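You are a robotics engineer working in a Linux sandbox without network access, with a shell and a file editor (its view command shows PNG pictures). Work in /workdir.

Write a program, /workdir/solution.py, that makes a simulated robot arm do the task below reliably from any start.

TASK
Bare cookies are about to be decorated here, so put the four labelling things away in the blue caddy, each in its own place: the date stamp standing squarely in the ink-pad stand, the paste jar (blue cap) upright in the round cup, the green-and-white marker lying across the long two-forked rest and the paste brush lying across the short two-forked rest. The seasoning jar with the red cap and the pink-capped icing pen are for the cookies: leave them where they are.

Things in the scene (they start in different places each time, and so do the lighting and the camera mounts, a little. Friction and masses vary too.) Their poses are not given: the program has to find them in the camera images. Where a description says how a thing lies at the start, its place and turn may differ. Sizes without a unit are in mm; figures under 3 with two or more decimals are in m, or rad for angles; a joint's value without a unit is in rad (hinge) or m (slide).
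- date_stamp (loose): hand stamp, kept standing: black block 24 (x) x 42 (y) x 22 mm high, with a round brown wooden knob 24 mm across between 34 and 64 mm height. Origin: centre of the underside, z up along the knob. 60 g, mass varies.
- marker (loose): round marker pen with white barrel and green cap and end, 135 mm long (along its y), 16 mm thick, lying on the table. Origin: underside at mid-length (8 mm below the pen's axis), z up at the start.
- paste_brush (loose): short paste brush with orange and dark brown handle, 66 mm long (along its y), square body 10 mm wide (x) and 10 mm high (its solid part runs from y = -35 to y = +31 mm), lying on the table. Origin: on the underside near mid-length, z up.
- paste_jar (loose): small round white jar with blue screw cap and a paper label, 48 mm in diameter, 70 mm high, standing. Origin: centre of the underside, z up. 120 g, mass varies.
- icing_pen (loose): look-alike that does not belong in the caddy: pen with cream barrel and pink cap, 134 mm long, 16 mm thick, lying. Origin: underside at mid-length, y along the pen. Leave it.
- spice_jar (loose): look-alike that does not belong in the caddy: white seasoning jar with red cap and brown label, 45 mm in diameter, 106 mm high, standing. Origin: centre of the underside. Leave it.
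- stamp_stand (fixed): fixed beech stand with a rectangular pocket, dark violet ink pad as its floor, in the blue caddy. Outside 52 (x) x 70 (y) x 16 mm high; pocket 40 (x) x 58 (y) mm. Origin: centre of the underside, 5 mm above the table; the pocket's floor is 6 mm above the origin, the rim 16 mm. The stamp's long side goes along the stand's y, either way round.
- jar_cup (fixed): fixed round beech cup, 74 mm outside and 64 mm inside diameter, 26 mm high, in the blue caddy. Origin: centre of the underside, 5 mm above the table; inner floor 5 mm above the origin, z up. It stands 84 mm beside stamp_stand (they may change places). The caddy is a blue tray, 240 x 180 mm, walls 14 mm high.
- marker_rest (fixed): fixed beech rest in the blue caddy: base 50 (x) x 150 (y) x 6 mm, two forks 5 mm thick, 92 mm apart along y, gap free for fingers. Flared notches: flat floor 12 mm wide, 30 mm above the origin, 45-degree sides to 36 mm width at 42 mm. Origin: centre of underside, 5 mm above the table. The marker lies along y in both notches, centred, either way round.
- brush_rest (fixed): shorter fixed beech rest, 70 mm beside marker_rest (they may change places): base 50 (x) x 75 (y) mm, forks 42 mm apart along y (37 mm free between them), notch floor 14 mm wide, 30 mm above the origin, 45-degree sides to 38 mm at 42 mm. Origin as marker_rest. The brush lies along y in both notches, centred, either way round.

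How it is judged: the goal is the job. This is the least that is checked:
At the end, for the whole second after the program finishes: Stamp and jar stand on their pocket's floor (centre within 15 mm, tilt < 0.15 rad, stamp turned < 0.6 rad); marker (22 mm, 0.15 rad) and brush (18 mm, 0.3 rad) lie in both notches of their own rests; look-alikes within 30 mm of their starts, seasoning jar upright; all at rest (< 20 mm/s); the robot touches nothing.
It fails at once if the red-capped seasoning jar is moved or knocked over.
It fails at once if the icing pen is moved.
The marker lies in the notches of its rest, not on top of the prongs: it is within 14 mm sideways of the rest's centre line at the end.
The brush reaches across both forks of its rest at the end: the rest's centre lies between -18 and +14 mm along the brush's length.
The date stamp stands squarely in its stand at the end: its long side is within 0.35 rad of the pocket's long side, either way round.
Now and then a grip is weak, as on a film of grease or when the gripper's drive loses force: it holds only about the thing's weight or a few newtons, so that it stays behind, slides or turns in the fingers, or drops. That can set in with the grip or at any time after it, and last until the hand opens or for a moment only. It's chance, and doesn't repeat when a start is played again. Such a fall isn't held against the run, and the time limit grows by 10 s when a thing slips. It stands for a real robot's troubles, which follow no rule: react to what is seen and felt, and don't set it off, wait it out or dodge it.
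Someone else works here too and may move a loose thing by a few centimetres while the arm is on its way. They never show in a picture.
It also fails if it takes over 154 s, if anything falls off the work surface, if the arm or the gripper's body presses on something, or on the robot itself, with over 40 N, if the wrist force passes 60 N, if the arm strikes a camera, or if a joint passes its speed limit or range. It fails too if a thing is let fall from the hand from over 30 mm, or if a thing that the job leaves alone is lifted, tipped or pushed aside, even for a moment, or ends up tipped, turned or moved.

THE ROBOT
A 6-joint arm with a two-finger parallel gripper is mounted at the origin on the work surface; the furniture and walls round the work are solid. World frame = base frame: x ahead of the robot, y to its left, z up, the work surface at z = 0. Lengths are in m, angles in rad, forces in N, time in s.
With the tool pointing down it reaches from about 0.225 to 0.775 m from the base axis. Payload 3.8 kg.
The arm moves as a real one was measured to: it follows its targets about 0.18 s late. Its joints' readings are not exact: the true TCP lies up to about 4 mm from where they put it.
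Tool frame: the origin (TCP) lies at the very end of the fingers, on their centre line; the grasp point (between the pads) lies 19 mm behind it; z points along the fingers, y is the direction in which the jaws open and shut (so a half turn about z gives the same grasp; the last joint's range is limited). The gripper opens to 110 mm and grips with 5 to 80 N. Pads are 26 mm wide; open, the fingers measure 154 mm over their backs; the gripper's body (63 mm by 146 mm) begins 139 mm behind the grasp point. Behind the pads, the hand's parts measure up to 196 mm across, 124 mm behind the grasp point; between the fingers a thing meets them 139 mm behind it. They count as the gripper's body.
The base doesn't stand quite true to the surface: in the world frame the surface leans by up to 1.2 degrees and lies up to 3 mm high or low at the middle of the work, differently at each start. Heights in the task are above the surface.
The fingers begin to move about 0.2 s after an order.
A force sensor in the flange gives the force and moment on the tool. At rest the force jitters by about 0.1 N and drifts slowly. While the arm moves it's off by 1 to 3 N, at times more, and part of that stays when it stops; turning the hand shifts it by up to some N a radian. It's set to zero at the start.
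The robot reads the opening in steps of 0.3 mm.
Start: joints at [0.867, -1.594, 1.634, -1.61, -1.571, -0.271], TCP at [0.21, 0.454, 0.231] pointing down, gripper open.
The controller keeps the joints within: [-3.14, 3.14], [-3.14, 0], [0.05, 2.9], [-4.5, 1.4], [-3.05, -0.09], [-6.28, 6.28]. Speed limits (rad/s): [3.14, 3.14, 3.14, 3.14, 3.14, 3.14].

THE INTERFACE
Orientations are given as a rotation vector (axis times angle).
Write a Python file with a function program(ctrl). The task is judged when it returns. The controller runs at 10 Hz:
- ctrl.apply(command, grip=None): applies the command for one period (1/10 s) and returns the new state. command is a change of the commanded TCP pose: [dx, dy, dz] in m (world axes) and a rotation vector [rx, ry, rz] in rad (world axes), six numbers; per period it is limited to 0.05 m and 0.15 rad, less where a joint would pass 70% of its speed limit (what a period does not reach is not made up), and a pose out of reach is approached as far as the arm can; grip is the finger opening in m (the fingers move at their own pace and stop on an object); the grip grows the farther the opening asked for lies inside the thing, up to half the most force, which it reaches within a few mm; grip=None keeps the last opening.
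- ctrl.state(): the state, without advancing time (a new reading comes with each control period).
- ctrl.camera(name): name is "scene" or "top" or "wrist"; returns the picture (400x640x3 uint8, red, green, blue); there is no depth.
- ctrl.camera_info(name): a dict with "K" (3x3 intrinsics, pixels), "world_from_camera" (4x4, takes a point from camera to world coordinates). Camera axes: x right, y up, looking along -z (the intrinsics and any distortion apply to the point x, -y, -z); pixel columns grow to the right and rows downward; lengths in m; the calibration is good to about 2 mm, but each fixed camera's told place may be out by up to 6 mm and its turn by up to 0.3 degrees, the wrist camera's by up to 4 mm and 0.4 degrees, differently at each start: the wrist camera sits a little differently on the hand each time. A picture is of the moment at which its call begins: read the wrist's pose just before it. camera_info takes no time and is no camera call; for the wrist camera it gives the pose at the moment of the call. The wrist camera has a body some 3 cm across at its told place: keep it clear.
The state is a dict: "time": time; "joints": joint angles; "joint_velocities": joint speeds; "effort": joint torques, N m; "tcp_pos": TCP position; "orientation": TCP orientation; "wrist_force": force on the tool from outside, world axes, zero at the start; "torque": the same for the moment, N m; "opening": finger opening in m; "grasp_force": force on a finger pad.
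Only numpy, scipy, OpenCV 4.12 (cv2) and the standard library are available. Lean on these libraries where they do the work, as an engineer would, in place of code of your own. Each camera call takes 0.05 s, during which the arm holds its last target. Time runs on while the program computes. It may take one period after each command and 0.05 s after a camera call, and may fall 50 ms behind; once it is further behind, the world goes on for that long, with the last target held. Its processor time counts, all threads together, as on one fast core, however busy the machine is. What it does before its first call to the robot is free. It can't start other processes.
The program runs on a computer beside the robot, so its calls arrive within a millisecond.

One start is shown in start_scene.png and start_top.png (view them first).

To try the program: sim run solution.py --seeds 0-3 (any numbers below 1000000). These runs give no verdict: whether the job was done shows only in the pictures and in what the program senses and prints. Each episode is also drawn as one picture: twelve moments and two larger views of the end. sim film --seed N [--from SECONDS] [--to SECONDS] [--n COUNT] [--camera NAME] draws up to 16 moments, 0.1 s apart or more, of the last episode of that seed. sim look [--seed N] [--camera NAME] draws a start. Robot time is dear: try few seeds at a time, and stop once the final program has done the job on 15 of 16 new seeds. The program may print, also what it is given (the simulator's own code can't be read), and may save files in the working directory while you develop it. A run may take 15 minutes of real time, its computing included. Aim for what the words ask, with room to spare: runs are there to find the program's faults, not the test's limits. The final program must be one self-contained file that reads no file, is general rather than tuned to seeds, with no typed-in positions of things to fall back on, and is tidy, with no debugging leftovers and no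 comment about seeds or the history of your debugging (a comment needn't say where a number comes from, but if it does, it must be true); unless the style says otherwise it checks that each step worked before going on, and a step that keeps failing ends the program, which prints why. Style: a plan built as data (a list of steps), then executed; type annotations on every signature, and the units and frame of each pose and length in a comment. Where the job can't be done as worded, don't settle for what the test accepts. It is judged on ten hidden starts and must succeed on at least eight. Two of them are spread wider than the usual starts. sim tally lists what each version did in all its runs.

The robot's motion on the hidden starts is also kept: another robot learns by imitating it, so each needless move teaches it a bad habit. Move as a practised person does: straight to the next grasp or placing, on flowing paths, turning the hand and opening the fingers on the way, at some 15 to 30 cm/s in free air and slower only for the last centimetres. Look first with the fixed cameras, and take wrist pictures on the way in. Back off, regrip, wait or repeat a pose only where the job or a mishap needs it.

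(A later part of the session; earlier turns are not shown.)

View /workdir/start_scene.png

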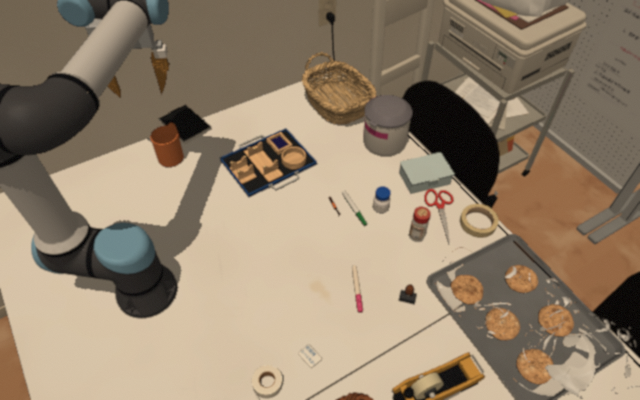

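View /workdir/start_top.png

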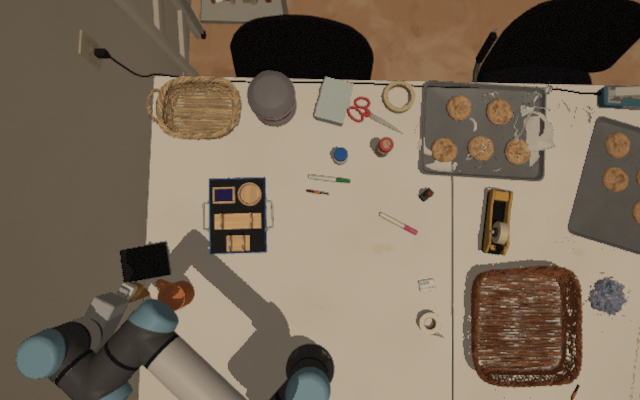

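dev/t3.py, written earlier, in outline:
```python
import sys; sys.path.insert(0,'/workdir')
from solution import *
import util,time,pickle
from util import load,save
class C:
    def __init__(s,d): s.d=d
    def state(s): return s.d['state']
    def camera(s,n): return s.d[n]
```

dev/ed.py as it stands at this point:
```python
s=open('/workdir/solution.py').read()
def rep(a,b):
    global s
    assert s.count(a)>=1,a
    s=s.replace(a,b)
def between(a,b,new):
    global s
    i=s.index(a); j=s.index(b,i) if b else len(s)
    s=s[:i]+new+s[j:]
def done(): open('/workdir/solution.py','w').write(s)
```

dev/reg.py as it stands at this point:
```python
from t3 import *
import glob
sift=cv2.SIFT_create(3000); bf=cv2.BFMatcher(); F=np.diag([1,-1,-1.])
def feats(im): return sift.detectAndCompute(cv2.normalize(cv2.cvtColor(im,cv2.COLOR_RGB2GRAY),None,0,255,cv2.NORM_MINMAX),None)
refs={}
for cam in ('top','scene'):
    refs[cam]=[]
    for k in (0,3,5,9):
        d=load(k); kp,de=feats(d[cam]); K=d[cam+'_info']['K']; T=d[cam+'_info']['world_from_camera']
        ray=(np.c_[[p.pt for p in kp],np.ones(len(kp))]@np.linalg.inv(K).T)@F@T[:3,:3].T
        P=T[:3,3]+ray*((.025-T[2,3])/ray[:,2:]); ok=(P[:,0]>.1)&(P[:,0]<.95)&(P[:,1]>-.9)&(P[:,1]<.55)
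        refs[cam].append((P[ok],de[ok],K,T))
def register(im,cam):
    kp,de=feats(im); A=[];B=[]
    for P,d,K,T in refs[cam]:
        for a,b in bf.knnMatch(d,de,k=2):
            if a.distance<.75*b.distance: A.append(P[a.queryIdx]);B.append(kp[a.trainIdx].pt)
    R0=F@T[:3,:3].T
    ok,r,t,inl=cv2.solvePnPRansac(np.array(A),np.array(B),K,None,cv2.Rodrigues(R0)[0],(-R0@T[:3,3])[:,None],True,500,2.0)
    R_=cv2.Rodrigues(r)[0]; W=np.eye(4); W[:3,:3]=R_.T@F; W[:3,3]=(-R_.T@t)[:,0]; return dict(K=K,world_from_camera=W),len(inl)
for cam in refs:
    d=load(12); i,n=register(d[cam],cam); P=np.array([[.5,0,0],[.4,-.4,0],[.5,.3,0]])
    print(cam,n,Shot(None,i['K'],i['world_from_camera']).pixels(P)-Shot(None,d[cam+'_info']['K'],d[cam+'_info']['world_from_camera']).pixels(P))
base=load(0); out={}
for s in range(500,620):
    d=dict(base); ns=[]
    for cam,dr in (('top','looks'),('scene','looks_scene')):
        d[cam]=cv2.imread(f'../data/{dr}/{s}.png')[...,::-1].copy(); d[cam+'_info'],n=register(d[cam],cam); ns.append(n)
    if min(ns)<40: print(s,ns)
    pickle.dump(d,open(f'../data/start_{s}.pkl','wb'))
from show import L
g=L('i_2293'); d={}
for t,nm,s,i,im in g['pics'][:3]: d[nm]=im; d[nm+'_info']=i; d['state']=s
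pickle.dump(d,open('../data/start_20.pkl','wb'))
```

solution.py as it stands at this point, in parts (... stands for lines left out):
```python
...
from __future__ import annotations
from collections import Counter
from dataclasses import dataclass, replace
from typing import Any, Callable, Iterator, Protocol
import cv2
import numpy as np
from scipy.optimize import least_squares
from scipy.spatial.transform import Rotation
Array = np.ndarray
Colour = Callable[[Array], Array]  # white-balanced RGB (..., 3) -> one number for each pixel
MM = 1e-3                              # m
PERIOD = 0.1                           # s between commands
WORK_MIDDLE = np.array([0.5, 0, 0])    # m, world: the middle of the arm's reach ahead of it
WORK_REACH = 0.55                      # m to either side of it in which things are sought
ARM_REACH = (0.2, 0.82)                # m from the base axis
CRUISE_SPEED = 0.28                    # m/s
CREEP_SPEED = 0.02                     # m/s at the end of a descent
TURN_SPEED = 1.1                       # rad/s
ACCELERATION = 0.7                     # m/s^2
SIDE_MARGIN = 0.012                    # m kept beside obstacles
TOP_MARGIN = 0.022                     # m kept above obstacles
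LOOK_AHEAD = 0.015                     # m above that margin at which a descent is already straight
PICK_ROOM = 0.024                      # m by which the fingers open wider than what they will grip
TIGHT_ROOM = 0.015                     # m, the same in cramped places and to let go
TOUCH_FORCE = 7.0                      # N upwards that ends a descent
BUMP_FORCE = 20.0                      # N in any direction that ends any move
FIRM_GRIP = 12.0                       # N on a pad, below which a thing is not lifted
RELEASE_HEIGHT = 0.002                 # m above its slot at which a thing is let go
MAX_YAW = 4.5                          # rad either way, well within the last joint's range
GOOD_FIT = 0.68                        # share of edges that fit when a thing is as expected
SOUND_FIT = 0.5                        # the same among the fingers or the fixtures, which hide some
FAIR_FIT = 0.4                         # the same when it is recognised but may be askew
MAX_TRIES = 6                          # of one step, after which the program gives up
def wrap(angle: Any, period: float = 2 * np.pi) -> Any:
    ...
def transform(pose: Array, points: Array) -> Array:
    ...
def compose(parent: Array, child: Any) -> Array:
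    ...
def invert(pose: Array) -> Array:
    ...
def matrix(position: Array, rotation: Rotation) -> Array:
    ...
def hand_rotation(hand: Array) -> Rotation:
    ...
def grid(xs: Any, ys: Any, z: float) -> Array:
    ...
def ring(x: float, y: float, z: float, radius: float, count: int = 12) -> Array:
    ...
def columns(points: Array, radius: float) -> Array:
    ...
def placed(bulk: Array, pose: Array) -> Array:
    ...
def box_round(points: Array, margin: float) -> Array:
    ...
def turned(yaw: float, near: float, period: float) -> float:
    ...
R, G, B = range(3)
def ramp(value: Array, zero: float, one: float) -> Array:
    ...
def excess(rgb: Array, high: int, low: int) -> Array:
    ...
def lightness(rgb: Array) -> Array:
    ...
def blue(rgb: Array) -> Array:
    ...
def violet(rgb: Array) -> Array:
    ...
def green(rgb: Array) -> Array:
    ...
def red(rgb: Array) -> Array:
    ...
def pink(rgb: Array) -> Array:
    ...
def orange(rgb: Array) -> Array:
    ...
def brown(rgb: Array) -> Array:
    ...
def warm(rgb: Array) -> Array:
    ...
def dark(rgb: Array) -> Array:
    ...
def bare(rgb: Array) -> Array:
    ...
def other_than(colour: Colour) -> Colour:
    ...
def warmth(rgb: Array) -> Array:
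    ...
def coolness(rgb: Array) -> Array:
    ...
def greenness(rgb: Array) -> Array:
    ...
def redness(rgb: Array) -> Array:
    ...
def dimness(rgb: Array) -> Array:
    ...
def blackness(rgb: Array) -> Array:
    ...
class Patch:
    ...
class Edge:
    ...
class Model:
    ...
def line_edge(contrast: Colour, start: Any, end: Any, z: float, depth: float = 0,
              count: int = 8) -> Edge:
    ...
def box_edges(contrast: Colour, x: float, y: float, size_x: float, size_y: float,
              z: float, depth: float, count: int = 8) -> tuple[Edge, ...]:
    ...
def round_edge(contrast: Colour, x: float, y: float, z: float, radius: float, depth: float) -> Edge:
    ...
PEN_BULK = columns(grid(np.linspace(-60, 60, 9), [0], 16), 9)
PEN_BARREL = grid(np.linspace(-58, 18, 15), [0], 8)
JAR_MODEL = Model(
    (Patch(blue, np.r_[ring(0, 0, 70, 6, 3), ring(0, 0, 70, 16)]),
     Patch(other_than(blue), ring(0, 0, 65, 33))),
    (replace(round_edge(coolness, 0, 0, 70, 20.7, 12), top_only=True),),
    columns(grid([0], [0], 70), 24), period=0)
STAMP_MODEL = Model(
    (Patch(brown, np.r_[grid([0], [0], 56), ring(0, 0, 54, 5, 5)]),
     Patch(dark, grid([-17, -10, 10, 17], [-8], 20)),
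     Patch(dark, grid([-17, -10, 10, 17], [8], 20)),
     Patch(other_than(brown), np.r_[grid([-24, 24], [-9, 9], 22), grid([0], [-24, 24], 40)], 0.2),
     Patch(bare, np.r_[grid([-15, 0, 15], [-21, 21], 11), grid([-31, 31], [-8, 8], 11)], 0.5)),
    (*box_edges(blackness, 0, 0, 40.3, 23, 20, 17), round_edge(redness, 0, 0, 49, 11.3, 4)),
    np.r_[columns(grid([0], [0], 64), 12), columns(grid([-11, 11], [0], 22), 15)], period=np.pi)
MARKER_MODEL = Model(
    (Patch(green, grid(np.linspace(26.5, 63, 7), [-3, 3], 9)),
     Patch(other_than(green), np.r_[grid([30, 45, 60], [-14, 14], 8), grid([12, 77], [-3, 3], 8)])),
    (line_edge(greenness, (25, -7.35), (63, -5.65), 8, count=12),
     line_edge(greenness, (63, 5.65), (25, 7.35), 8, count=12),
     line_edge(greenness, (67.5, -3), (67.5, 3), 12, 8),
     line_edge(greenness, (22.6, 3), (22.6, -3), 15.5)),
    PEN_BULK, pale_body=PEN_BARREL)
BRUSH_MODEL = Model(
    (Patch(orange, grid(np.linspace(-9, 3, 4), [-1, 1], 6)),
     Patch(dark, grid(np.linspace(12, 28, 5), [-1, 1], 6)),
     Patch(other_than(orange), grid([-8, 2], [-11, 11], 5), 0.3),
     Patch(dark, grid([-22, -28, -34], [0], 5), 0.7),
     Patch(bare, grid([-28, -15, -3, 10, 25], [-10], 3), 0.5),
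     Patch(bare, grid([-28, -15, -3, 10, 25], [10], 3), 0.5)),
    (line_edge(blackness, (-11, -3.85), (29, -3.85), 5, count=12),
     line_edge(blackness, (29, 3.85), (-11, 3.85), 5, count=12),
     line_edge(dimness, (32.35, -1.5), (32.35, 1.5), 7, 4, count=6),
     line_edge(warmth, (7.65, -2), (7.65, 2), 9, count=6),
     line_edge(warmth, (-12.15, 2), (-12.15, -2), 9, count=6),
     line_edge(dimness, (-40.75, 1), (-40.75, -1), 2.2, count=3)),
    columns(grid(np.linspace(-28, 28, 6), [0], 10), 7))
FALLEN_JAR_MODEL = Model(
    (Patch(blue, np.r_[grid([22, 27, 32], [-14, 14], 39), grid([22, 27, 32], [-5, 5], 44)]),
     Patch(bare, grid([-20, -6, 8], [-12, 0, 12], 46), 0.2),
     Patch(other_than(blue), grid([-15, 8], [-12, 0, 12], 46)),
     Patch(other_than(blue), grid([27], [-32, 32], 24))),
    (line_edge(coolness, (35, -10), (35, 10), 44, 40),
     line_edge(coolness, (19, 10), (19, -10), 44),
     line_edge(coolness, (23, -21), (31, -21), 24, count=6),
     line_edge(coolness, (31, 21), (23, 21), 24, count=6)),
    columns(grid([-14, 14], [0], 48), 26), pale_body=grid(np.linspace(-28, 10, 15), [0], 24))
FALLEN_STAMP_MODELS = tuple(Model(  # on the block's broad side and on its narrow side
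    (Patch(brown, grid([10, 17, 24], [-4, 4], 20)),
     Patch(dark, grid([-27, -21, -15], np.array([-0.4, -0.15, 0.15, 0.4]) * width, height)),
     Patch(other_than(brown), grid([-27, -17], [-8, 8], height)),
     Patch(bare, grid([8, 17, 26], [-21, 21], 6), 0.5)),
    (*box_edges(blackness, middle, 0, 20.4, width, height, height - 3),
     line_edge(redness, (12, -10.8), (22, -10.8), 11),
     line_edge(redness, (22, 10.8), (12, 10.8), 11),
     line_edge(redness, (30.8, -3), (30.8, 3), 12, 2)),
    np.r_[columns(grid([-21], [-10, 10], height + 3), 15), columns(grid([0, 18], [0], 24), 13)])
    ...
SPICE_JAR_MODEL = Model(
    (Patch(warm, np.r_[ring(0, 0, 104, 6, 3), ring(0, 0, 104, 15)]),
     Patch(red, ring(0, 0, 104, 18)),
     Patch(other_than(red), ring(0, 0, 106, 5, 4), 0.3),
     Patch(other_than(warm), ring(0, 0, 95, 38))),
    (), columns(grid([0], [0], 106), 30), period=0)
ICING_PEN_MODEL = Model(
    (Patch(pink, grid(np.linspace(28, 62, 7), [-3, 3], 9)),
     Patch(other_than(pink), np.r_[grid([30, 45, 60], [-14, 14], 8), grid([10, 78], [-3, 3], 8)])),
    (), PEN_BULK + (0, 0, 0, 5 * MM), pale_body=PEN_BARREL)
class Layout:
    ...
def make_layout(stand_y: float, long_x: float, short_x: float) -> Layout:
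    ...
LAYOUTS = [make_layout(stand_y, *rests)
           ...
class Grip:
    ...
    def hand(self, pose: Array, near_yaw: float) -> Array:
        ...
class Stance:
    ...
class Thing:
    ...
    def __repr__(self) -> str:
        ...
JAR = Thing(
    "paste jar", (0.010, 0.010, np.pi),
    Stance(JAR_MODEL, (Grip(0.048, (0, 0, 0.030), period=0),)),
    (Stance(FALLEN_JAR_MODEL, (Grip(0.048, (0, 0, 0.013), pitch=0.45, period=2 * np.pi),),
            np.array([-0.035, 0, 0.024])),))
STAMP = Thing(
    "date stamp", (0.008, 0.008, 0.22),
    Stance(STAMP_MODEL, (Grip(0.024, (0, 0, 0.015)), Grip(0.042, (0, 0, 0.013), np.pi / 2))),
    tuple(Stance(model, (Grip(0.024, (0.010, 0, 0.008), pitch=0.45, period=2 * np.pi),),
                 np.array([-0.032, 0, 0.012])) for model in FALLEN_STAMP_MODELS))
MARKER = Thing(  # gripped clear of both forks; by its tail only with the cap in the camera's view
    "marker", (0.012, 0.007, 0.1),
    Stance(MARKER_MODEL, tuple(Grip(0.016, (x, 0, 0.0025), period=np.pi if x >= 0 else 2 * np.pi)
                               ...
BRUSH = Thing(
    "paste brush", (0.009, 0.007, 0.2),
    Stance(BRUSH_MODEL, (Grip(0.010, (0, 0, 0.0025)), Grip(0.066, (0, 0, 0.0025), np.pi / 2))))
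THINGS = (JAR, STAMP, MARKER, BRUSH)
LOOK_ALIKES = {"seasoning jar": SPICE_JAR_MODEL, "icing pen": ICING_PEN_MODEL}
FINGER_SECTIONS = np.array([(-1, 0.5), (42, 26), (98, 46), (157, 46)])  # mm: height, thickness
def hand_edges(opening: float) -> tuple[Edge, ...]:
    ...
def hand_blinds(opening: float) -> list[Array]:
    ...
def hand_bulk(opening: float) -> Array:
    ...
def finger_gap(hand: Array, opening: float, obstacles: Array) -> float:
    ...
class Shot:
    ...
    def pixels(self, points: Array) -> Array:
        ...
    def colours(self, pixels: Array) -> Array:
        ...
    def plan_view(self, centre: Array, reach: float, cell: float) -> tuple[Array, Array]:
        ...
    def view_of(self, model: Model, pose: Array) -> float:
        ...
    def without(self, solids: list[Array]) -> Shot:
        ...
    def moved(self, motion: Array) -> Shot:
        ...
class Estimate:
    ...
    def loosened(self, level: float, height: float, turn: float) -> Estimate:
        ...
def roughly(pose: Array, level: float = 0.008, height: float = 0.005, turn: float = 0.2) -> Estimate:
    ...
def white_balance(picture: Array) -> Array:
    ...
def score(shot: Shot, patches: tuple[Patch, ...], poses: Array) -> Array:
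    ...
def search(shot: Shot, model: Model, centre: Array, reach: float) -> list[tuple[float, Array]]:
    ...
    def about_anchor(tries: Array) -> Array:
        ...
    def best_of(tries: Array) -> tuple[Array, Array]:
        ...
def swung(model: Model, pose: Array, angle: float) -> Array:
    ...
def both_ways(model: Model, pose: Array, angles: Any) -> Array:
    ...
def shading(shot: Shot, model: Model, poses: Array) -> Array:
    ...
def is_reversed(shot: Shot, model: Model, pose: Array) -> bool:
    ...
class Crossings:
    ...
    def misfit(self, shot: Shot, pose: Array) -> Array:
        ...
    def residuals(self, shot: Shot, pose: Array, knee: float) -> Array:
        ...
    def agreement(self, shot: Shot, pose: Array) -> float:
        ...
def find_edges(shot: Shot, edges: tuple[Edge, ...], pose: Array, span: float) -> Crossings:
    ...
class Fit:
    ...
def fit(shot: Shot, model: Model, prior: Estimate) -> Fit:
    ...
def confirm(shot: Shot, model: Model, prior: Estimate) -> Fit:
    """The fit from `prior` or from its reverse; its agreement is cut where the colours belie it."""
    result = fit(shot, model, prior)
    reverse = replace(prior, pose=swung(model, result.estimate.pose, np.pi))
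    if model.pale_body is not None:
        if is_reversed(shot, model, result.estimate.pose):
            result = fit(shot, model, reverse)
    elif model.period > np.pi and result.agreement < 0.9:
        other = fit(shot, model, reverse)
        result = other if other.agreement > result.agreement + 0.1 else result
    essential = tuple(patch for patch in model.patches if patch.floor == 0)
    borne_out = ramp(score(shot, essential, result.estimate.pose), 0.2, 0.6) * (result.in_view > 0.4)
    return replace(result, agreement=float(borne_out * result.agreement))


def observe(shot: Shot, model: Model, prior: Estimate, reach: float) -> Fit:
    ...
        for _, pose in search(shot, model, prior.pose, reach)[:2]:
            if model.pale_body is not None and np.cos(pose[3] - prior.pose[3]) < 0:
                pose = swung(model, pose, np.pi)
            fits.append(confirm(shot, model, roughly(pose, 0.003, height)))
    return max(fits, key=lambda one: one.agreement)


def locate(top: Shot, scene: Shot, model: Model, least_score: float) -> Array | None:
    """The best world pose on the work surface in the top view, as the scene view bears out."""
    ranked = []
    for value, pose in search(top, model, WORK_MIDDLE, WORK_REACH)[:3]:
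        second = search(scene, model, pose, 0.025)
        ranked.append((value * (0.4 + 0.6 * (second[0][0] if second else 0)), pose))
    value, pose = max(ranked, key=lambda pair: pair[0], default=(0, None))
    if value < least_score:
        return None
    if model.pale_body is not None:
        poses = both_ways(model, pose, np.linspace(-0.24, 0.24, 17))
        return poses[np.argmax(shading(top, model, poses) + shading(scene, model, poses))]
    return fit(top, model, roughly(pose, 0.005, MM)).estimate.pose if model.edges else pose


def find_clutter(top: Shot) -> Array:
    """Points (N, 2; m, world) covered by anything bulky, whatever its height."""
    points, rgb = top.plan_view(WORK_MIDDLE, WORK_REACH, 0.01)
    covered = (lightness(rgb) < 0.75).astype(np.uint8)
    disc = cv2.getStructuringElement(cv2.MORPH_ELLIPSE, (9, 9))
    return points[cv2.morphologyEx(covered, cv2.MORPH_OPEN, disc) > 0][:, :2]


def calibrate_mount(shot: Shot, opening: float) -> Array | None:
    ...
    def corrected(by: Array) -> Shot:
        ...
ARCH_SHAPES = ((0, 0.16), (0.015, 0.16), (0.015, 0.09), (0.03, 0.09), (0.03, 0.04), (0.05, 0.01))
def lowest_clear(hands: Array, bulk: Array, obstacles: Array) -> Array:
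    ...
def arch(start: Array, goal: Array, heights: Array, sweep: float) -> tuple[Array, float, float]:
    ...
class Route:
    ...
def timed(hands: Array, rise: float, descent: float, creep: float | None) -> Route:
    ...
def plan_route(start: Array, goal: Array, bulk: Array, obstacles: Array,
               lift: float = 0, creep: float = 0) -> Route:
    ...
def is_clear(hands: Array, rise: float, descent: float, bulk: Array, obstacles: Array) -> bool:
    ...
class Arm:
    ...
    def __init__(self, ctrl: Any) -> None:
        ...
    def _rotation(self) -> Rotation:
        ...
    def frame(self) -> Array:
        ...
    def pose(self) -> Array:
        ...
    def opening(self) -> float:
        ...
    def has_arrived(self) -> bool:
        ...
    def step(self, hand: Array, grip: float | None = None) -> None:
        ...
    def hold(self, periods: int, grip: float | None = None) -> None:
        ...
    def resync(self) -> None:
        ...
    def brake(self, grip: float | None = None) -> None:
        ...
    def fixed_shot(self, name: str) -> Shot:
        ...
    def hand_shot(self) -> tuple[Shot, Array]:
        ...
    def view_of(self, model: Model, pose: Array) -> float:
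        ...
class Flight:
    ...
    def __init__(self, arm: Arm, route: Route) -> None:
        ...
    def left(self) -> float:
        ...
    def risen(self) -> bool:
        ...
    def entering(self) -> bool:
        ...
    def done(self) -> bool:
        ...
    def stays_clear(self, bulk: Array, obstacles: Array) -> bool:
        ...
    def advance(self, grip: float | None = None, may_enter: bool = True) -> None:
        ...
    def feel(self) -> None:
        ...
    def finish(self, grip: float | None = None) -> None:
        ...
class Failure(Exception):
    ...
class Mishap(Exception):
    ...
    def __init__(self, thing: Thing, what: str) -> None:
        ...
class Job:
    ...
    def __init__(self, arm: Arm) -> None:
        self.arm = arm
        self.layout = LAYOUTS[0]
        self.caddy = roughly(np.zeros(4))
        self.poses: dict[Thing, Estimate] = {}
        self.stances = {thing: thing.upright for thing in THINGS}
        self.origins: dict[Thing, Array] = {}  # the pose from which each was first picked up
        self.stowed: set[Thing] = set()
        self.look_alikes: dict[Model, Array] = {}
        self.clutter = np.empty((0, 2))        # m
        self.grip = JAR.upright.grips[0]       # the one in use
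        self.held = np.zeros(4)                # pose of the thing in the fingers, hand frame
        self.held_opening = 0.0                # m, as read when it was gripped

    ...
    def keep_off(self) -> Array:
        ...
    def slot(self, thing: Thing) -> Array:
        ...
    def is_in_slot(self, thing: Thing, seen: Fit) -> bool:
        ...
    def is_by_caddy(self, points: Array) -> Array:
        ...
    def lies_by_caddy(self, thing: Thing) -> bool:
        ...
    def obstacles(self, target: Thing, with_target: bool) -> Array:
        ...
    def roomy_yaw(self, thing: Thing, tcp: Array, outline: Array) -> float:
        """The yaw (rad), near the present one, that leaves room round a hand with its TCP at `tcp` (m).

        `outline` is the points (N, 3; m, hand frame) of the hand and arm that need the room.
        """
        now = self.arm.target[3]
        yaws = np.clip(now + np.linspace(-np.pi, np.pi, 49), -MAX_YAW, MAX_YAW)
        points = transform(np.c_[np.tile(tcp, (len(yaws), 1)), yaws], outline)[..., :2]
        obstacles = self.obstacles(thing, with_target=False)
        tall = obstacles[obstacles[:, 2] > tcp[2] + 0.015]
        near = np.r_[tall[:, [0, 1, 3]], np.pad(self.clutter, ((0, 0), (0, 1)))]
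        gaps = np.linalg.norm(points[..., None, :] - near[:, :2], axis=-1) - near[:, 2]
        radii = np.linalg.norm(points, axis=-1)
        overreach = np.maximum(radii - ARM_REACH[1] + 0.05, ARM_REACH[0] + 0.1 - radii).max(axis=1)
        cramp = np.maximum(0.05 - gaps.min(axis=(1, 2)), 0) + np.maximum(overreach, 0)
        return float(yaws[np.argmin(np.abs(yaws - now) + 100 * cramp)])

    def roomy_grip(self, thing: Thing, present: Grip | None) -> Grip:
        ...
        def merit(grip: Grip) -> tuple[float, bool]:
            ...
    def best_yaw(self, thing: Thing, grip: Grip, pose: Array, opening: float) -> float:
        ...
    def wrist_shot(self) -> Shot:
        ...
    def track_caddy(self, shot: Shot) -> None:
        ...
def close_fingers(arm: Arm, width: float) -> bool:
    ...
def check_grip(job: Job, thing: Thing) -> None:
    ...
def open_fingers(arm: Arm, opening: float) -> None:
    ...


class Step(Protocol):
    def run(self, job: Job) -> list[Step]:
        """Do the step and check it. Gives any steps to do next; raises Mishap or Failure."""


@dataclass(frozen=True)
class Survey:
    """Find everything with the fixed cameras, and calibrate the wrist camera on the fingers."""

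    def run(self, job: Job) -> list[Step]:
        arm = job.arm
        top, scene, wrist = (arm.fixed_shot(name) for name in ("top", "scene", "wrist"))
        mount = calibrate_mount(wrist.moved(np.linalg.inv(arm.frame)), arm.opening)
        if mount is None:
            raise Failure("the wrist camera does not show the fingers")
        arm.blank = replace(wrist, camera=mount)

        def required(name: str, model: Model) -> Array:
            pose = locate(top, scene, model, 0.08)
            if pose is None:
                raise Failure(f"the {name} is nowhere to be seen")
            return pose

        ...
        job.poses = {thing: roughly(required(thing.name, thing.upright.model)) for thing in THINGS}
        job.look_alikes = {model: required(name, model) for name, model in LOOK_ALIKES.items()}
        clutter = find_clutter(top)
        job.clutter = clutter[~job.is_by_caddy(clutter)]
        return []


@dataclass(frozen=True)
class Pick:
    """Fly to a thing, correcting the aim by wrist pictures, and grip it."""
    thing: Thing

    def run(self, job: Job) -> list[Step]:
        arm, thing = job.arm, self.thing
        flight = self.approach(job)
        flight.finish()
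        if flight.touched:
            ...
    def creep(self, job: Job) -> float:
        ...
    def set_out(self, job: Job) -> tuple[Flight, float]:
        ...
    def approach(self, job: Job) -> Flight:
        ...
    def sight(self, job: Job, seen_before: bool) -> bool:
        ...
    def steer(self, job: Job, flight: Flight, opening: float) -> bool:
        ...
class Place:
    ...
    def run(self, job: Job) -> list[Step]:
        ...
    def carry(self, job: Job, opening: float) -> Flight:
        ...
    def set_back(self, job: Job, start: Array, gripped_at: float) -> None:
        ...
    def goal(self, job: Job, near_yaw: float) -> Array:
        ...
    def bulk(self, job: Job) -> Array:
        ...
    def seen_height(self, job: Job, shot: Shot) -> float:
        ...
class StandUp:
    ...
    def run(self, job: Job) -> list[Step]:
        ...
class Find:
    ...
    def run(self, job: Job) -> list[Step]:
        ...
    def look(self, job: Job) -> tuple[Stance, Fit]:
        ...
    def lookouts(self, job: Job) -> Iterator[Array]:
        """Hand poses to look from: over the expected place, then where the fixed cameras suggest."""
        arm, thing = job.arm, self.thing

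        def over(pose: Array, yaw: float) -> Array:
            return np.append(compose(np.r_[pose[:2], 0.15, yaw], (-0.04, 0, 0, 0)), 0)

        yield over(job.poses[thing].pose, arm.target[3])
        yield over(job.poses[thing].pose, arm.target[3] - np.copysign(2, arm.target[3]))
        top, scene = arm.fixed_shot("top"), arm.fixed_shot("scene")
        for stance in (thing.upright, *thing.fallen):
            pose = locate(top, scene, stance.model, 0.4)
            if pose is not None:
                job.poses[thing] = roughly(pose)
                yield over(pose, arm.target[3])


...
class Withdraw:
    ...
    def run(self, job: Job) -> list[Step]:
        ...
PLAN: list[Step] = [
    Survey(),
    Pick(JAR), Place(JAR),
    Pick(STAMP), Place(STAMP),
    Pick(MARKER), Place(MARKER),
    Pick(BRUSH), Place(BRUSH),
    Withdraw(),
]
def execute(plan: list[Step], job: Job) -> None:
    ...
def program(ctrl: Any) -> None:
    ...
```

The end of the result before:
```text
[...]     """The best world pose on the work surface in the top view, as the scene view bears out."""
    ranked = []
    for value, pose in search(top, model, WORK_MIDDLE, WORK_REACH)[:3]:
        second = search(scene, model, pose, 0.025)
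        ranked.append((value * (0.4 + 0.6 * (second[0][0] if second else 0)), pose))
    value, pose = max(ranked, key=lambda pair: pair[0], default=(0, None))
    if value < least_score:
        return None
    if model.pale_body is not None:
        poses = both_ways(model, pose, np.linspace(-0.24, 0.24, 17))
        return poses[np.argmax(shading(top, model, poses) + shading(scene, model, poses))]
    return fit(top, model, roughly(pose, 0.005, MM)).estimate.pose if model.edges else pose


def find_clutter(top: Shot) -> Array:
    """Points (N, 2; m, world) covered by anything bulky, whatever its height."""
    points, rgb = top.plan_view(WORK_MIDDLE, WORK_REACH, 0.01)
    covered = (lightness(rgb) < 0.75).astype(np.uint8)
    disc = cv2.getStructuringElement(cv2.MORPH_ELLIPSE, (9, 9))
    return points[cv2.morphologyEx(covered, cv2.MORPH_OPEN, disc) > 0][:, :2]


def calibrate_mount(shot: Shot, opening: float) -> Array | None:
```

```bash
cd /workdir/dev && cat > reg2.py <<'E'
from t3 import *
def anchor(m,p): return transform(p,m.patches[0].points.mean(0)[None])[0]
Ts=np.array([load(k)['scene_info']['world_from_camera'] for k in range(20)]); res=[]
for s in range(500,620):
    d=load(s); a=Arm(C(d)); top,scene=a.fixed_shot('top'),a.fixed_shot('scene'); P=[];U=[]
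    lay=max(LAYOUTS,key=lambda l:max((v for v,_ in search(top,l.model,WORK_MIDDLE,WORK_REACH)),default=0))
    for m in (JAR_MODEL,MARKER_MODEL,ICING_PEN_MODEL,SPICE_JAR_MODEL,BRUSH_MODEL,lay.model):
        p=search(top,m,WORK_MIDDLE,WORK_REACH)[0][1]; q=search(scene,m,p,.07)
        if q and q[0][0]>.3: P.append(anchor(m,p)); U.append(scene.pixels(anchor(m,q[0][1])))
    P=np.array(P);U=np.array(U); T0=scene.camera; cam=lambda e:T0@matrix(e[:3],Rotation.from_rotvec(e[3:]))
    r=least_squares(lambda e:np.r_[(replace(scene,camera=cam(e)).pixels(P)-U).ravel(),e/([.06]*3+[.05]*3)],np.zeros(6),loss='soft_l1',x_scale=.01)
    res.append((np.abs(r.fun[:-6]).max().round(1),len(P),s)); d['scene_info']=dict(K=scene.K,world_from_camera=cam(r.x)); pickle.dump(d,open(f'../data/start_{s}.pkl','wb'))
print(sorted(res)[-8:],min(r[1] for r in res))
E
python3 reg2.py
python3 - <<'E'
from ed import *
between('def locate(top','''    if value < least_score''','''def locate(top: Shot, scene: Shot, model: Model, least_score: float, taken: Array) -> Array | None:
    """The world pose on the work surface that both fixed cameras bear out best.

    Glare may wash a thing out in either view, so each puts forward candidates. Places within the
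    columns `taken` (m, world) belong to something else.
    """
    ranked = []
    for first, second in ((top, scene), (scene, top)):
        for value, pose in search(first, model, WORK_MIDDLE, WORK_REACH):
            if (np.linalg.norm(taken[:, :2] - pose[:2], axis=1) > taken[:, 3]).all():
                other, other_pose = next(iter(search(second, model, pose, 0.02)), (0.0, pose))
                ranked.append((max(value, other) * (0.25 + 0.75 * min(value, other)),
                               pose if first is top else other_pose))
    value, pose = max(ranked, key=lambda pair: pair[0], default=(0, None))
''')
between('''        def required(name''','''        return []


@dataclass(frozen=True)
class Pick''','''        taken = np.empty((0, 4))

        def required(name: str, model: Model) -> Array:
            nonlocal taken
            pose = locate(top, scene, model, 0.08, taken)
            if pose is None:
                raise Failure(f"the {name} is nowhere to be seen")
            taken = np.r_[taken, placed(model.bulk, pose)]
            return pose

        job.layout = max(LAYOUTS, key=lambda layout: max(
            (value for value, _ in search(top, layout.model, WORK_MIDDLE, WORK_REACH)), default=0))
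        job.caddy = roughly(required("caddy", job.layout.model), turn=0.03)
        clutter = find_clutter(top)
        job.clutter = clutter[~job.is_by_caddy(clutter[:, :2])]
        taken = np.r_[taken, job.clutter]
        job.look_alikes = {model: required(name, model) for name, model in LOOK_ALIKES.items()}
        job.poses = {thing: roughly(required(thing.name, thing.upright.model)) for thing in THINGS}
''')
rep('''    """Points (N, 2; m, world) covered by anything bulky, whatever its height."""''','''    """Columns (m, world) over anything bulky; their height is not known and given as zero."""''')
rep('return points[cv2.morphologyEx(covered, cv2.MORPH_OPEN, disc) > 0][:, :2]','return columns(points[cv2.morphologyEx(covered, cv2.MORPH_OPEN, disc) > 0], 8)')
rep('self.clutter = np.empty((0, 2))        # m','self.clutter = np.empty((0, 4))        # columns, m')
rep('''        tall = obstacles[obstacles[:, 2] > tcp[2] + 0.015]
        near = np.r_[tall[:, [0, 1, 3]], np.pad(self.clutter, ((0, 0), (0, 1)))]
''','''        near = np.r_[obstacles[obstacles[:, 2] > tcp[2] + 0.015], self.clutter]
''')
rep('axis=-1) - near[:, 2]','axis=-1) - near[:, 3]')
rep('locate(top, scene, stance.model, 0.4)','locate(top, scene, stance.model, 0.4, np.r_[job.keep_off, job.clutter])')
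rep('estimate.pose), 0.2, 0.6)','estimate.pose), 0.08, 0.3)')
done()
E
cat > t32.py <<'E'
from t3 import *
import solution
rec=[]
def spy(top,scene,model,least,taken):
    ranked=[]
    for first,second in ((top,scene),(scene,top)):
        for v,p in search(first,model,WORK_MIDDLE,WORK_REACH):
            if (np.linalg.norm(taken[:,:2]-p[:2],axis=1)>taken[:,3]).all():
                o,q=next(iter(search(second,model,p,.02)),(0.,p)); ranked.append((max(v,o)*(.25+.75*min(v,o)),p,(v,o) if first is top else (o,v)))
    ranked.sort(key=lambda r:-r[0]); an=lambda p:transform(p,model.patches[0].points.mean(0)[None])[0,:2]
    far=[r for r in ranked if np.linalg.norm(an(r[1])-an(ranked[0][1]))>.04]
    rec.append((model,k,ranked[0],far[0] if far else (0,np.zeros(4),(0,0)),cv2.getRectSubPix(d['top'],(40,40),tuple(top.pixels(np.r_[an(ranked[0][1]),.03]).tolist()))))
    return orig(top,scene,model,least,taken)
orig=solution.locate; solution.locate=spy
for k in [*range(21),*range(500,620)]:
    d=load(k); j=Job(Arm(C(d)))
    try: Survey().run(j)
    except Failure as e: print(k,e)
rows=[]
for nm,ms in [('caddy',[l.model for l in LAYOUTS]),*[(n,[m]) for n,m in LOOK_ALIKES.items()],*[(t.name,[t.upright.model]) for t in THINGS]]:
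    R_=sorted([r for r in rec if r[0] in ms],key=lambda r:r[2][0]-r[3][0]); print(nm)
    for r in R_[:4]: print('   ',r[1],'%.2f (%.2f %.2f)'%(r[2][0],*r[2][2]),r[2][1][:2]*1e3,'next %.2f (%.2f %.2f)'%(r[3][0],*r[3][2]),r[3][1][:2]*1e3)
    rows.append(np.hstack([cv2.resize(r[4],(80,80),interpolation=cv2.INTER_CUBIC) for r in R_[:16]]))
save('../m.png',np.vstack(rows)); solution.locate=orig
t=time.process_time(); Survey().run(Job(Arm(C(load(3))))); print(time.process_time()-t)
E
python3 t32.py
```

View /workdir/m.png

```text
Traceback (most recent call last):
  File "/workdir/dev/reg2.py", line 11, in <module>
    r=least_squares(lambda e:np.r_[(replace(scene,camera=cam(e)).pixels(P)-U).ravel(),e/([.06]*3+[.05]*3)],np.zeros(6),loss='soft_l1',x_scale=.01)
  File "/workdir/dev/reg2.py", line 11, in <lambda>
    r=least_squares(lambda e:np.r_[(replace(scene,camera=cam(e)).pixels(P)-U).ravel(),e/([.06]*3+[.05]*3)],np.zeros(6),loss='soft_l1',x_scale=.01)
                                    ~~~~~~~~~~~~~~~~~~~~~~~~~~~~~~~~~~~^^^
  File "/workdir/solution.py", line 494, in pixels
    local = (points - self.camera[:3, 3]) @ self.camera[:3, :3]
             ~~~~~~~^~~~~~~~~~~~~~~~~~~~
ValueError: operands could not be broadcast together with shapes (0,) (3,) 
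Traceback (most recent call last):
  File "/workdir/dev/t32.py", line 17, in <module>
    try: Survey().run(j)
         ~~~~~~~~~~~~^^^
  File "/workdir/solution.py", line 1220, in run
    job.poses = {thing: roughly(required(thing.name, thing.upright.model)) for thing in THINGS}
                                ~~~~~~~~^^^^^^^^^^^^^^^^^^^^^^^^^^^^^^^^^
  File "/workdir/solution.py", line 1207, in required
    pose = locate(top, scene, model, 0.08, taken)
  File "/workdir/dev/t32.py", line 12, in spy
    rec.append((model,k,ranked[0],far[0] if far else (0,np.zeros(4),(0,0)),cv2.getRectSubPix(d['top'],(40,40),tuple(top.pixels(np.r_[an(ranked[0][1]),.03]).tolist()))))
                        ~~~~~~^^^
IndexError: list index out of range
```

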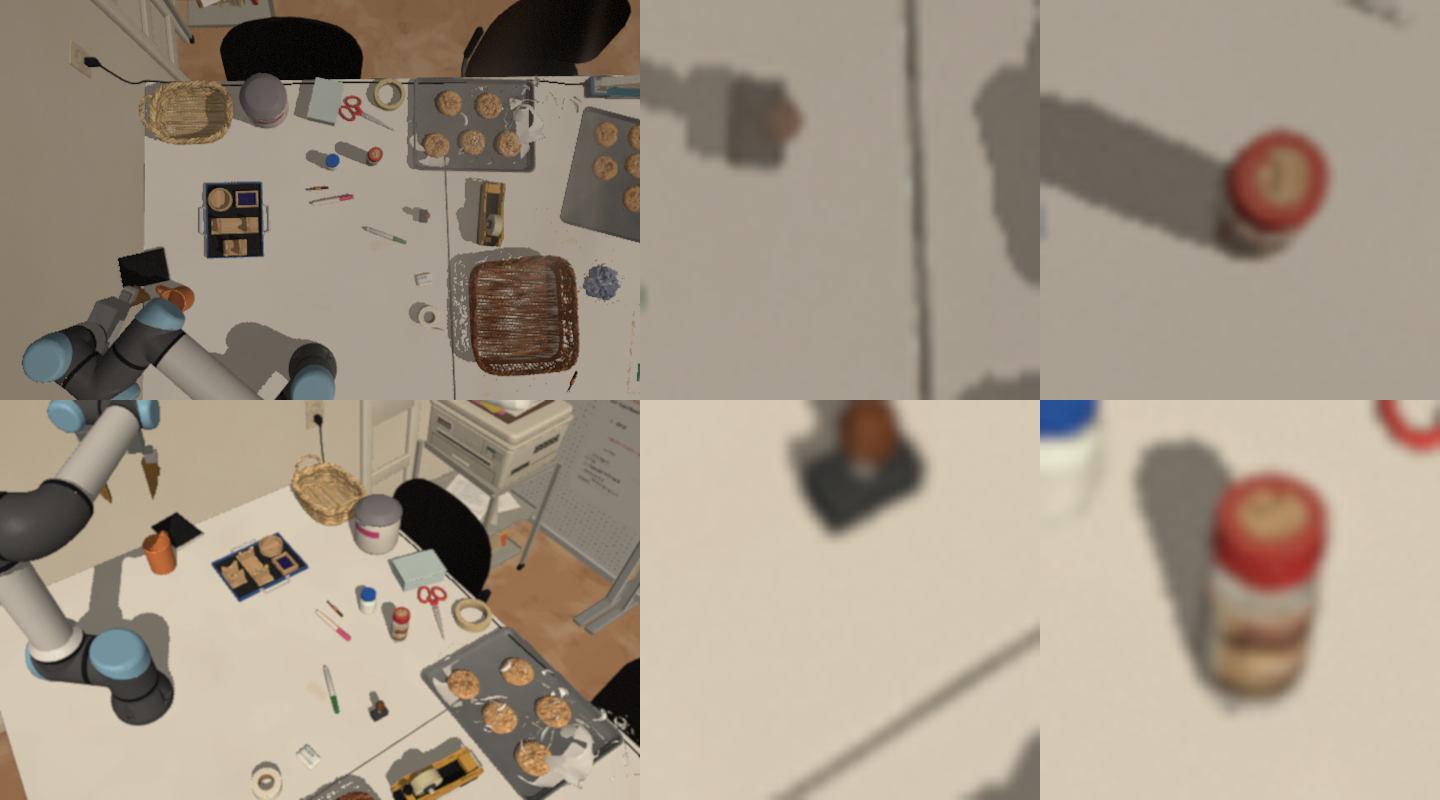

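```bash
cd /workdir/dev && python3 - <<'E'
from ed import *
rep('''        clutter = find_clutter(top)
        job.clutter = clutter[~job.is_by_caddy(clutter[:, :2])]
        taken = np.r_[taken, job.clutter]
''','')
rep('''for thing in THINGS}
        return []''','''for thing in THINGS}
        clutter = find_clutter(top)
        job.clutter = clutter[~job.is_by_caddy(clutter[:, :2])]
        return []''')
rep('np.r_[job.keep_off, job.clutter])','job.keep_off)')
rep('''over anything bulky; their height is not known and given as zero."""''','''over whatever is broad and dark; heights are unknown and left zero."""''')
done()
E
cat > reg2.py <<'E'
from t3 import *
def anchor(m,p): return transform(p,m.patches[0].points.mean(0)[None])[0]
Ts=np.array([load(k)['scene_info']['world_from_camera'] for k in range(20)]); res=[]
T0=Ts.mean(0); T0[:3,:3]=Rotation.from_matrix(Ts[:,:3,:3]).mean().as_matrix()
for s in range(500,620):
    d=load(s); a=Arm(C(d)); top,scene=a.fixed_shot('top'),a.fixed_shot('scene'); scene=replace(scene,camera=T0)
    lay=max(LAYOUTS,key=lambda l:max((v for v,_ in search(top,l.model,WORK_MIDDLE,WORK_REACH)),default=0))
    tops={m:search(top,m,WORK_MIDDLE,WORK_REACH)[0][1] for m in (JAR_MODEL,MARKER_MODEL,ICING_PEN_MODEL,SPICE_JAR_MODEL,BRUSH_MODEL,lay.model)}
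    cam=lambda e:T0@matrix(e[:3],Rotation.from_rotvec(e[3:]))
    for reach,ms in ((.15,list(tops)[:3]),(.04,list(tops))):
        P=[];U=[]
        for m in ms:
            q=search(scene,m,tops[m],reach)
            if q and q[0][0]>.3: P.append(anchor(m,tops[m])); U.append(scene.pixels(anchor(m,q[0][1])))
        P=np.array(P);U=np.array(U)
        r=least_squares(lambda e:np.r_[(replace(scene,camera=cam(e)).pixels(P)-U).ravel(),e/([.025]*3+[.025]*3)],np.zeros(6),loss='soft_l1',x_scale=.01); scene=replace(scene,camera=cam(r.x))
    res.append((float(np.abs(r.fun[:-6]).max().round(1)),len(P),s)); d['scene_info']=dict(K=scene.K,world_from_camera=cam(r.x)); pickle.dump(d,open(f'../data/start_{s}.pkl','wb'))
print(sorted(res)[-8:],min(r[1] for r in res))
E
python3 reg2.py; python3 t32.py
```

View /workdir/m.png

```text
[(2.5, 6, 547), (2.5, 6, 576), (2.6, 6, 601), (2.7, 6, 508), (2.7, 6, 548), (2.7, 6, 606), (2.8, 6, 597), (3.4, 6, 589)] 5
caddy
    507 0.25 (1.00 0.00) [478.  246.5] next 0.00 (0.00 0.00) [0. 0.]
    571 0.35 (1.00 0.13) [507.2 353.3] next 0.00 (0.00 0.00) [0. 0.]
    554 0.36 (0.30 0.75) [468.3 316.4] next 0.00 (0.00 0.00) [0. 0.]
    12 0.47 (1.00 0.29) [498.3 308.6] next 0.00 (0.00 0.00) [0. 0.]
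seasoning jar
    511 0.25 (1.00 0.00) [ 613. -238.] next 0.14 (0.27 0.31) [ 292. -508.]
    611 0.30 (0.96 0.09) [ 695.5 -232. ] next 0.19 (0.25 0.43) [ 299.5 -520. ]
    617 0.27 (0.08 0.87) [670.  -20.5] next 0.16 (0.20 0.39) [ 292. -514.]
    573 0.35 (0.14 0.98) [ 667. -181.] next 0.19 (0.26 0.42) [ 295. -511.]
icing pen
    564 1.00 (1.00 1.00) [ 461.5 -472. ] next 0.14 (0.58 0.00) [771.3 136.1]
    521 0.86 (0.81 1.00) [ 473.5 -211. ] next 0.00 (0.00 0.00) [0. 0.]
    613 1.00 (1.00 1.00) [ 590.2 -234.3] next 0.14 (0.58 0.00) [821.4  65.8]
    545 1.00 (1.00 1.00) [ 466. -454.] next 0.14 (0.57 0.00) [771.3 123.4]
paste jar
    535 0.51 (0.34 1.00) [667. -79.] next 0.09 (0.00 0.36) [494.5 222.5]
    534 0.77 (0.70 1.00) [ 547. -262.] next 0.21 (0.27 0.47) [401.5 317. ]
    541 0.72 (0.63 1.00) [694. 101.] next 0.15 (0.60 0.00) [  4. 560.]
    579 0.70 (1.00 0.60) [ 646. -109.] next 0.12 (0.48 0.00) [-21.5 557. ]
date stamp
    20 0.48 (0.34 0.95) [ 473.5 -364. ] next 0.47 (0.66 0.63) [ 394. -550.]
    504 0.87 (1.00 0.82) [559. -31.] next 0.62 (0.54 0.95) [ 284.5 -505. ]
    512 0.90 (0.93 0.95) [526.  111.5] next 0.63 (0.72 0.80) [658.  56.]
    553 0.84 (0.94 0.85) [463.  83.] next 0.53 (0.55 0.80) [ 290.5 -508. ]
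marker
    507 0.78 (1.00 0.71) [430.5  80.3] next 0.00 (0.00 0.00) [0. 0.]
    571 0.82 (1.00 0.76) [ 408.  -107.8] next 0.00 (0.00 0.00) [0. 0.]
    566 0.86 (1.00 0.81) [ 623.9 -206.8] next 0.00 (0.00 0.00) [0. 0.]
    600 0.89 (1.00 0.86) [ 379.3 -498.5] next 0.00 (0.00 0.00) [0. 0.]
paste brush
    608 0.51 (0.81 0.51) [ 448.  -266.5] next 0.47 (0.41 0.85) [ 317.3 -510.1]
    561 0.60 (0.81 0.65) [568.5 -29.7] next 0.44 (0.51 0.70) [ 804.2 -123.5]
    538 0.90 (0.94 0.94) [ 479.4 -111.2] next 0.59 (0.66 0.79) [ 813.  -114.3]
    15 0.80 (0.84 0.91) [623.7  -3.5] next 0.48 (0.38 0.90) [ 278.3 -495.5]
0.7841284079999866
```

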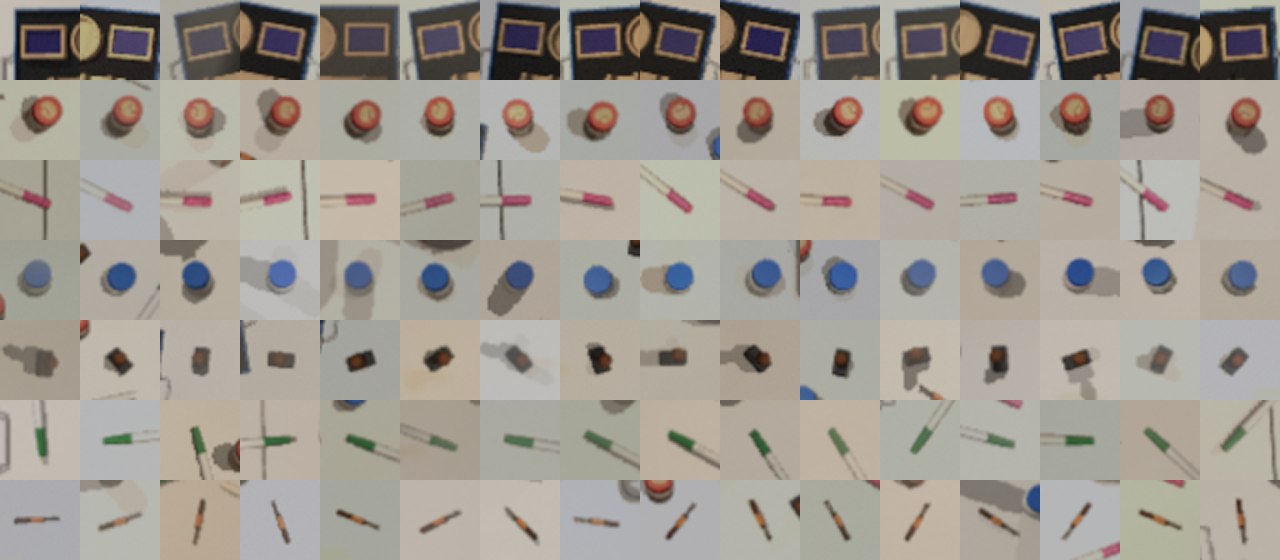

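```bash
cd /workdir/dev && python3 - <<'E'
from ed import *
between('def locate(top','''    if value < least_score''','''def isolation(top: Shot, model: Model, pose: Array) -> float:
    """The share of bare surface on an oval round a thing at a world pose."""
    reach = (np.abs(model.bulk[:, :2]) + model.bulk[:, 3:]).max(axis=0) + 0.02  # m
    oval = ring(0, 0, 0, 1 / MM, 32) * np.append(reach, 0)
    return float(np.nan_to_num(bare(top.colours(top.pixels(transform(pose, oval))))).mean())


def locate(top: Shot, scene: Shot, model: Model, least_score: float, taken: Array) -> Array | None:
    """The world pose of a thing that stands alone on the surface, from both fixed cameras.

    Glare may wash it out in either view, so each puts forward candidates. Places within the
    columns `taken` (m, world) belong to something else.
    """
    def near(shot: Shot, pose: Array) -> tuple[float, Array]:
        return next(iter(search(shot, model, pose, 0.025)), (0.0, pose))

    pairs = [(found, near(scene, found[1])) for found in search(top, model, WORK_MIDDLE, WORK_REACH)]
    pairs += [(near(top, found[1]), found) for found in search(scene, model, WORK_MIDDLE, WORK_REACH)]
    ranked = []
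    for (above, top_pose), (aslant, scene_pose) in pairs:
        pose = top_pose if above > 0.3 * aslant else scene_pose
        if (np.linalg.norm(taken[:, :2] - pose[:2], axis=1) > taken[:, 3]).all():
            value = max(above, aslant) * (0.25 + 0.75 * min(above, aslant))
            ranked.append((value * isolation(top, model, pose) ** 2, pose))
    value, pose = max(ranked, key=lambda pair: pair[0], default=(0, None))
''')
rep('locate(top, scene, model, 0.08, taken)','locate(top, scene, model, 0.05, taken)')
done()
s=open('t32.py').read()
a=s.index('    for first'); b=s.index('    ranked.sort')
s=s[:a]+'''    near=lambda sh,p: next(iter(search(sh,model,p,.025)),(0.,p))
    for (a,tp),(b,sp) in [(f,near(scene,f[1])) for f in search(top,model,WORK_MIDDLE,WORK_REACH)]+[(near(top,f[1]),f) for f in search(scene,model,WORK_MIDDLE,WORK_REACH)]:
        p=tp if a>.3*b else sp
        if (np.linalg.norm(taken[:,:2]-p[:2],axis=1)>taken[:,3]).all():
            i=isolation(top,model,p); ranked.append((max(a,b)*(.25+.75*min(a,b))*i*i,p,(a,b,i)))
'''+s[b:]
s=s.replace('(0,np.zeros(4),(0,0))','(0,np.zeros(4),(0,0,0))').replace('(%.2f %.2f)','(%.2f %.2f %.2f)').replace('key=lambda r:r[2][0]-r[3][0]','key=lambda r:r[2][0]/(r[3][0]+.05)')
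s=s.replace("    except Failure as e: print(k,e)","""    except Failure as e: print(k,e)
    v=[sorted(max((v for v,_ in search(j.arm.fixed_shot(c),l.model,WORK_MIDDLE,WORK_REACH)),default=0) for l in LAYOUTS)[::-1] for c in ('top',)][0]
    if v[0]<.5 or v[1]>.45*v[0]: print('layout',k,np.round(v,2).tolist())""")
open('t32.py','w').write(s)
E
python3 t32.py
```

View /workdir/m.png

```text
layout 554 [0.3, 0.0, 0.0, 0.0]
caddy
    507 0.25 (1.00 0.00 0.99) [478.  246.5] next 0.00 (0.00 0.00 0.00) [0. 0.]
    571 0.27 (1.00 0.13 0.88) [504.5 341.6] next 0.00 (0.00 0.00 0.00) [0. 0.]
    554 0.35 (0.30 0.75 0.99) [465.1 310.3] next 0.00 (0.00 0.00 0.00) [0. 0.]
    519 0.40 (0.99 0.30 0.92) [517.4 316.6] next 0.00 (0.00 0.00 0.00) [0. 0.]
seasoning jar
    15 0.57 (0.95 0.65 0.90) [706.5  64. ] next 0.10 (0.00 0.39 1.00) [ 755.5 -215.5]
    599 0.58 (0.95 0.72 0.88) [691.  -4.] next 0.10 (0.30 0.35 0.76) [ 785.5 -143.5]
    582 0.67 (1.00 0.82 0.88) [ 630. -224.] next 0.12 (0.09 0.38 1.00) [ 754. -208.]
    570 0.80 (0.99 0.75 1.00) [ 661.  -176.5] next 0.14 (0.24 0.41 0.90) [ 800.5 -145. ]
icing pen
    507 0.41 (1.00 1.00 0.64) [ 526. -517.] next 0.07 (0.47 0.00 0.78) [836.4  58.3]
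    602 0.42 (1.00 1.00 0.64) [ 529. -511.] next 0.07 (0.54 0.00 0.73) [824.5  62. ]
    616 0.47 (1.00 1.00 0.69) [ 468. -512.] next 0.08 (0.46 0.00 0.85) [821.5  51.5]
    574 0.52 (1.00 1.00 0.72) [ 464.1 -502.9] next 0.08 (0.51 0.00 0.81) [837.9  70.8]
paste jar
    11 0.76 (1.00 0.68 1.00) [ 667. -181.] next 0.12 (0.00 0.47 1.00) [530.5 123.5]
    13 0.76 (0.67 1.00 1.00) [696.  19.] next 0.11 (0.00 0.43 1.00) [386.5 156.5]
    517 0.77 (0.69 1.00 1.00) [ 564. -125.] next 0.11 (0.00 0.44 1.00) [421. 131.]
    559 0.75 (0.67 1.00 1.00) [ 622.5 -185. ] next 0.10 (0.00 0.41 1.00) [355. 197.]
date stamp
    20 0.47 (0.33 0.95 1.00) [ 468.  -375.5] next 0.26 (0.52 0.79 0.72) [ 283.5 -524. ]
    553 0.83 (0.94 0.84 1.00) [463.  83.] next 0.29 (0.58 0.80 0.73) [ 271.5 -512. ]
    579 0.80 (0.91 0.85 1.00) [ 389.5 -190. ] next 0.28 (0.59 0.82 0.70) [ 387. -551.]
    533 0.99 (1.00 0.99 1.00) [ 520. -253.] next 0.31 (0.46 1.00 0.72) [ 304.5 -527. ]
marker
    560 0.47 (1.00 1.00 0.69) [ 429.  -497.6] next 0.00 (0.00 0.00 0.00) [0. 0.]
    600 0.60 (1.00 1.00 0.78) [ 386.3 -498.3] next 0.00 (0.00 0.00 0.00) [0. 0.]
    593 0.61 (1.00 1.00 0.78) [ 528.9 -490.9] next 0.00 (0.00 0.00 0.00) [0. 0.]
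    16 0.70 (1.00 1.00 0.84) [ 468.  -469.1] next 0.00 (0.00 0.00 0.00) [0. 0.]
paste brush
    561 0.61 (0.81 0.67 1.00) [568.5 -29.7] next 0.36 (0.51 0.70 0.91) [ 796.3 -125.4]
    538 0.88 (0.91 0.94 1.00) [ 476.4 -111.2] next 0.48 (0.65 0.79 0.91) [ 802.9 -117.7]
    601 0.98 (0.99 0.98 1.00) [ 451.5 -165.5] next 0.47 (0.61 0.77 0.92) [ 793.2 -132. ]
    615 0.95 (0.99 0.94 1.00) [527.3  36.7] next 0.44 (0.57 0.79 0.91) [ 802.5 -116.7]
0.7134923209999897
```

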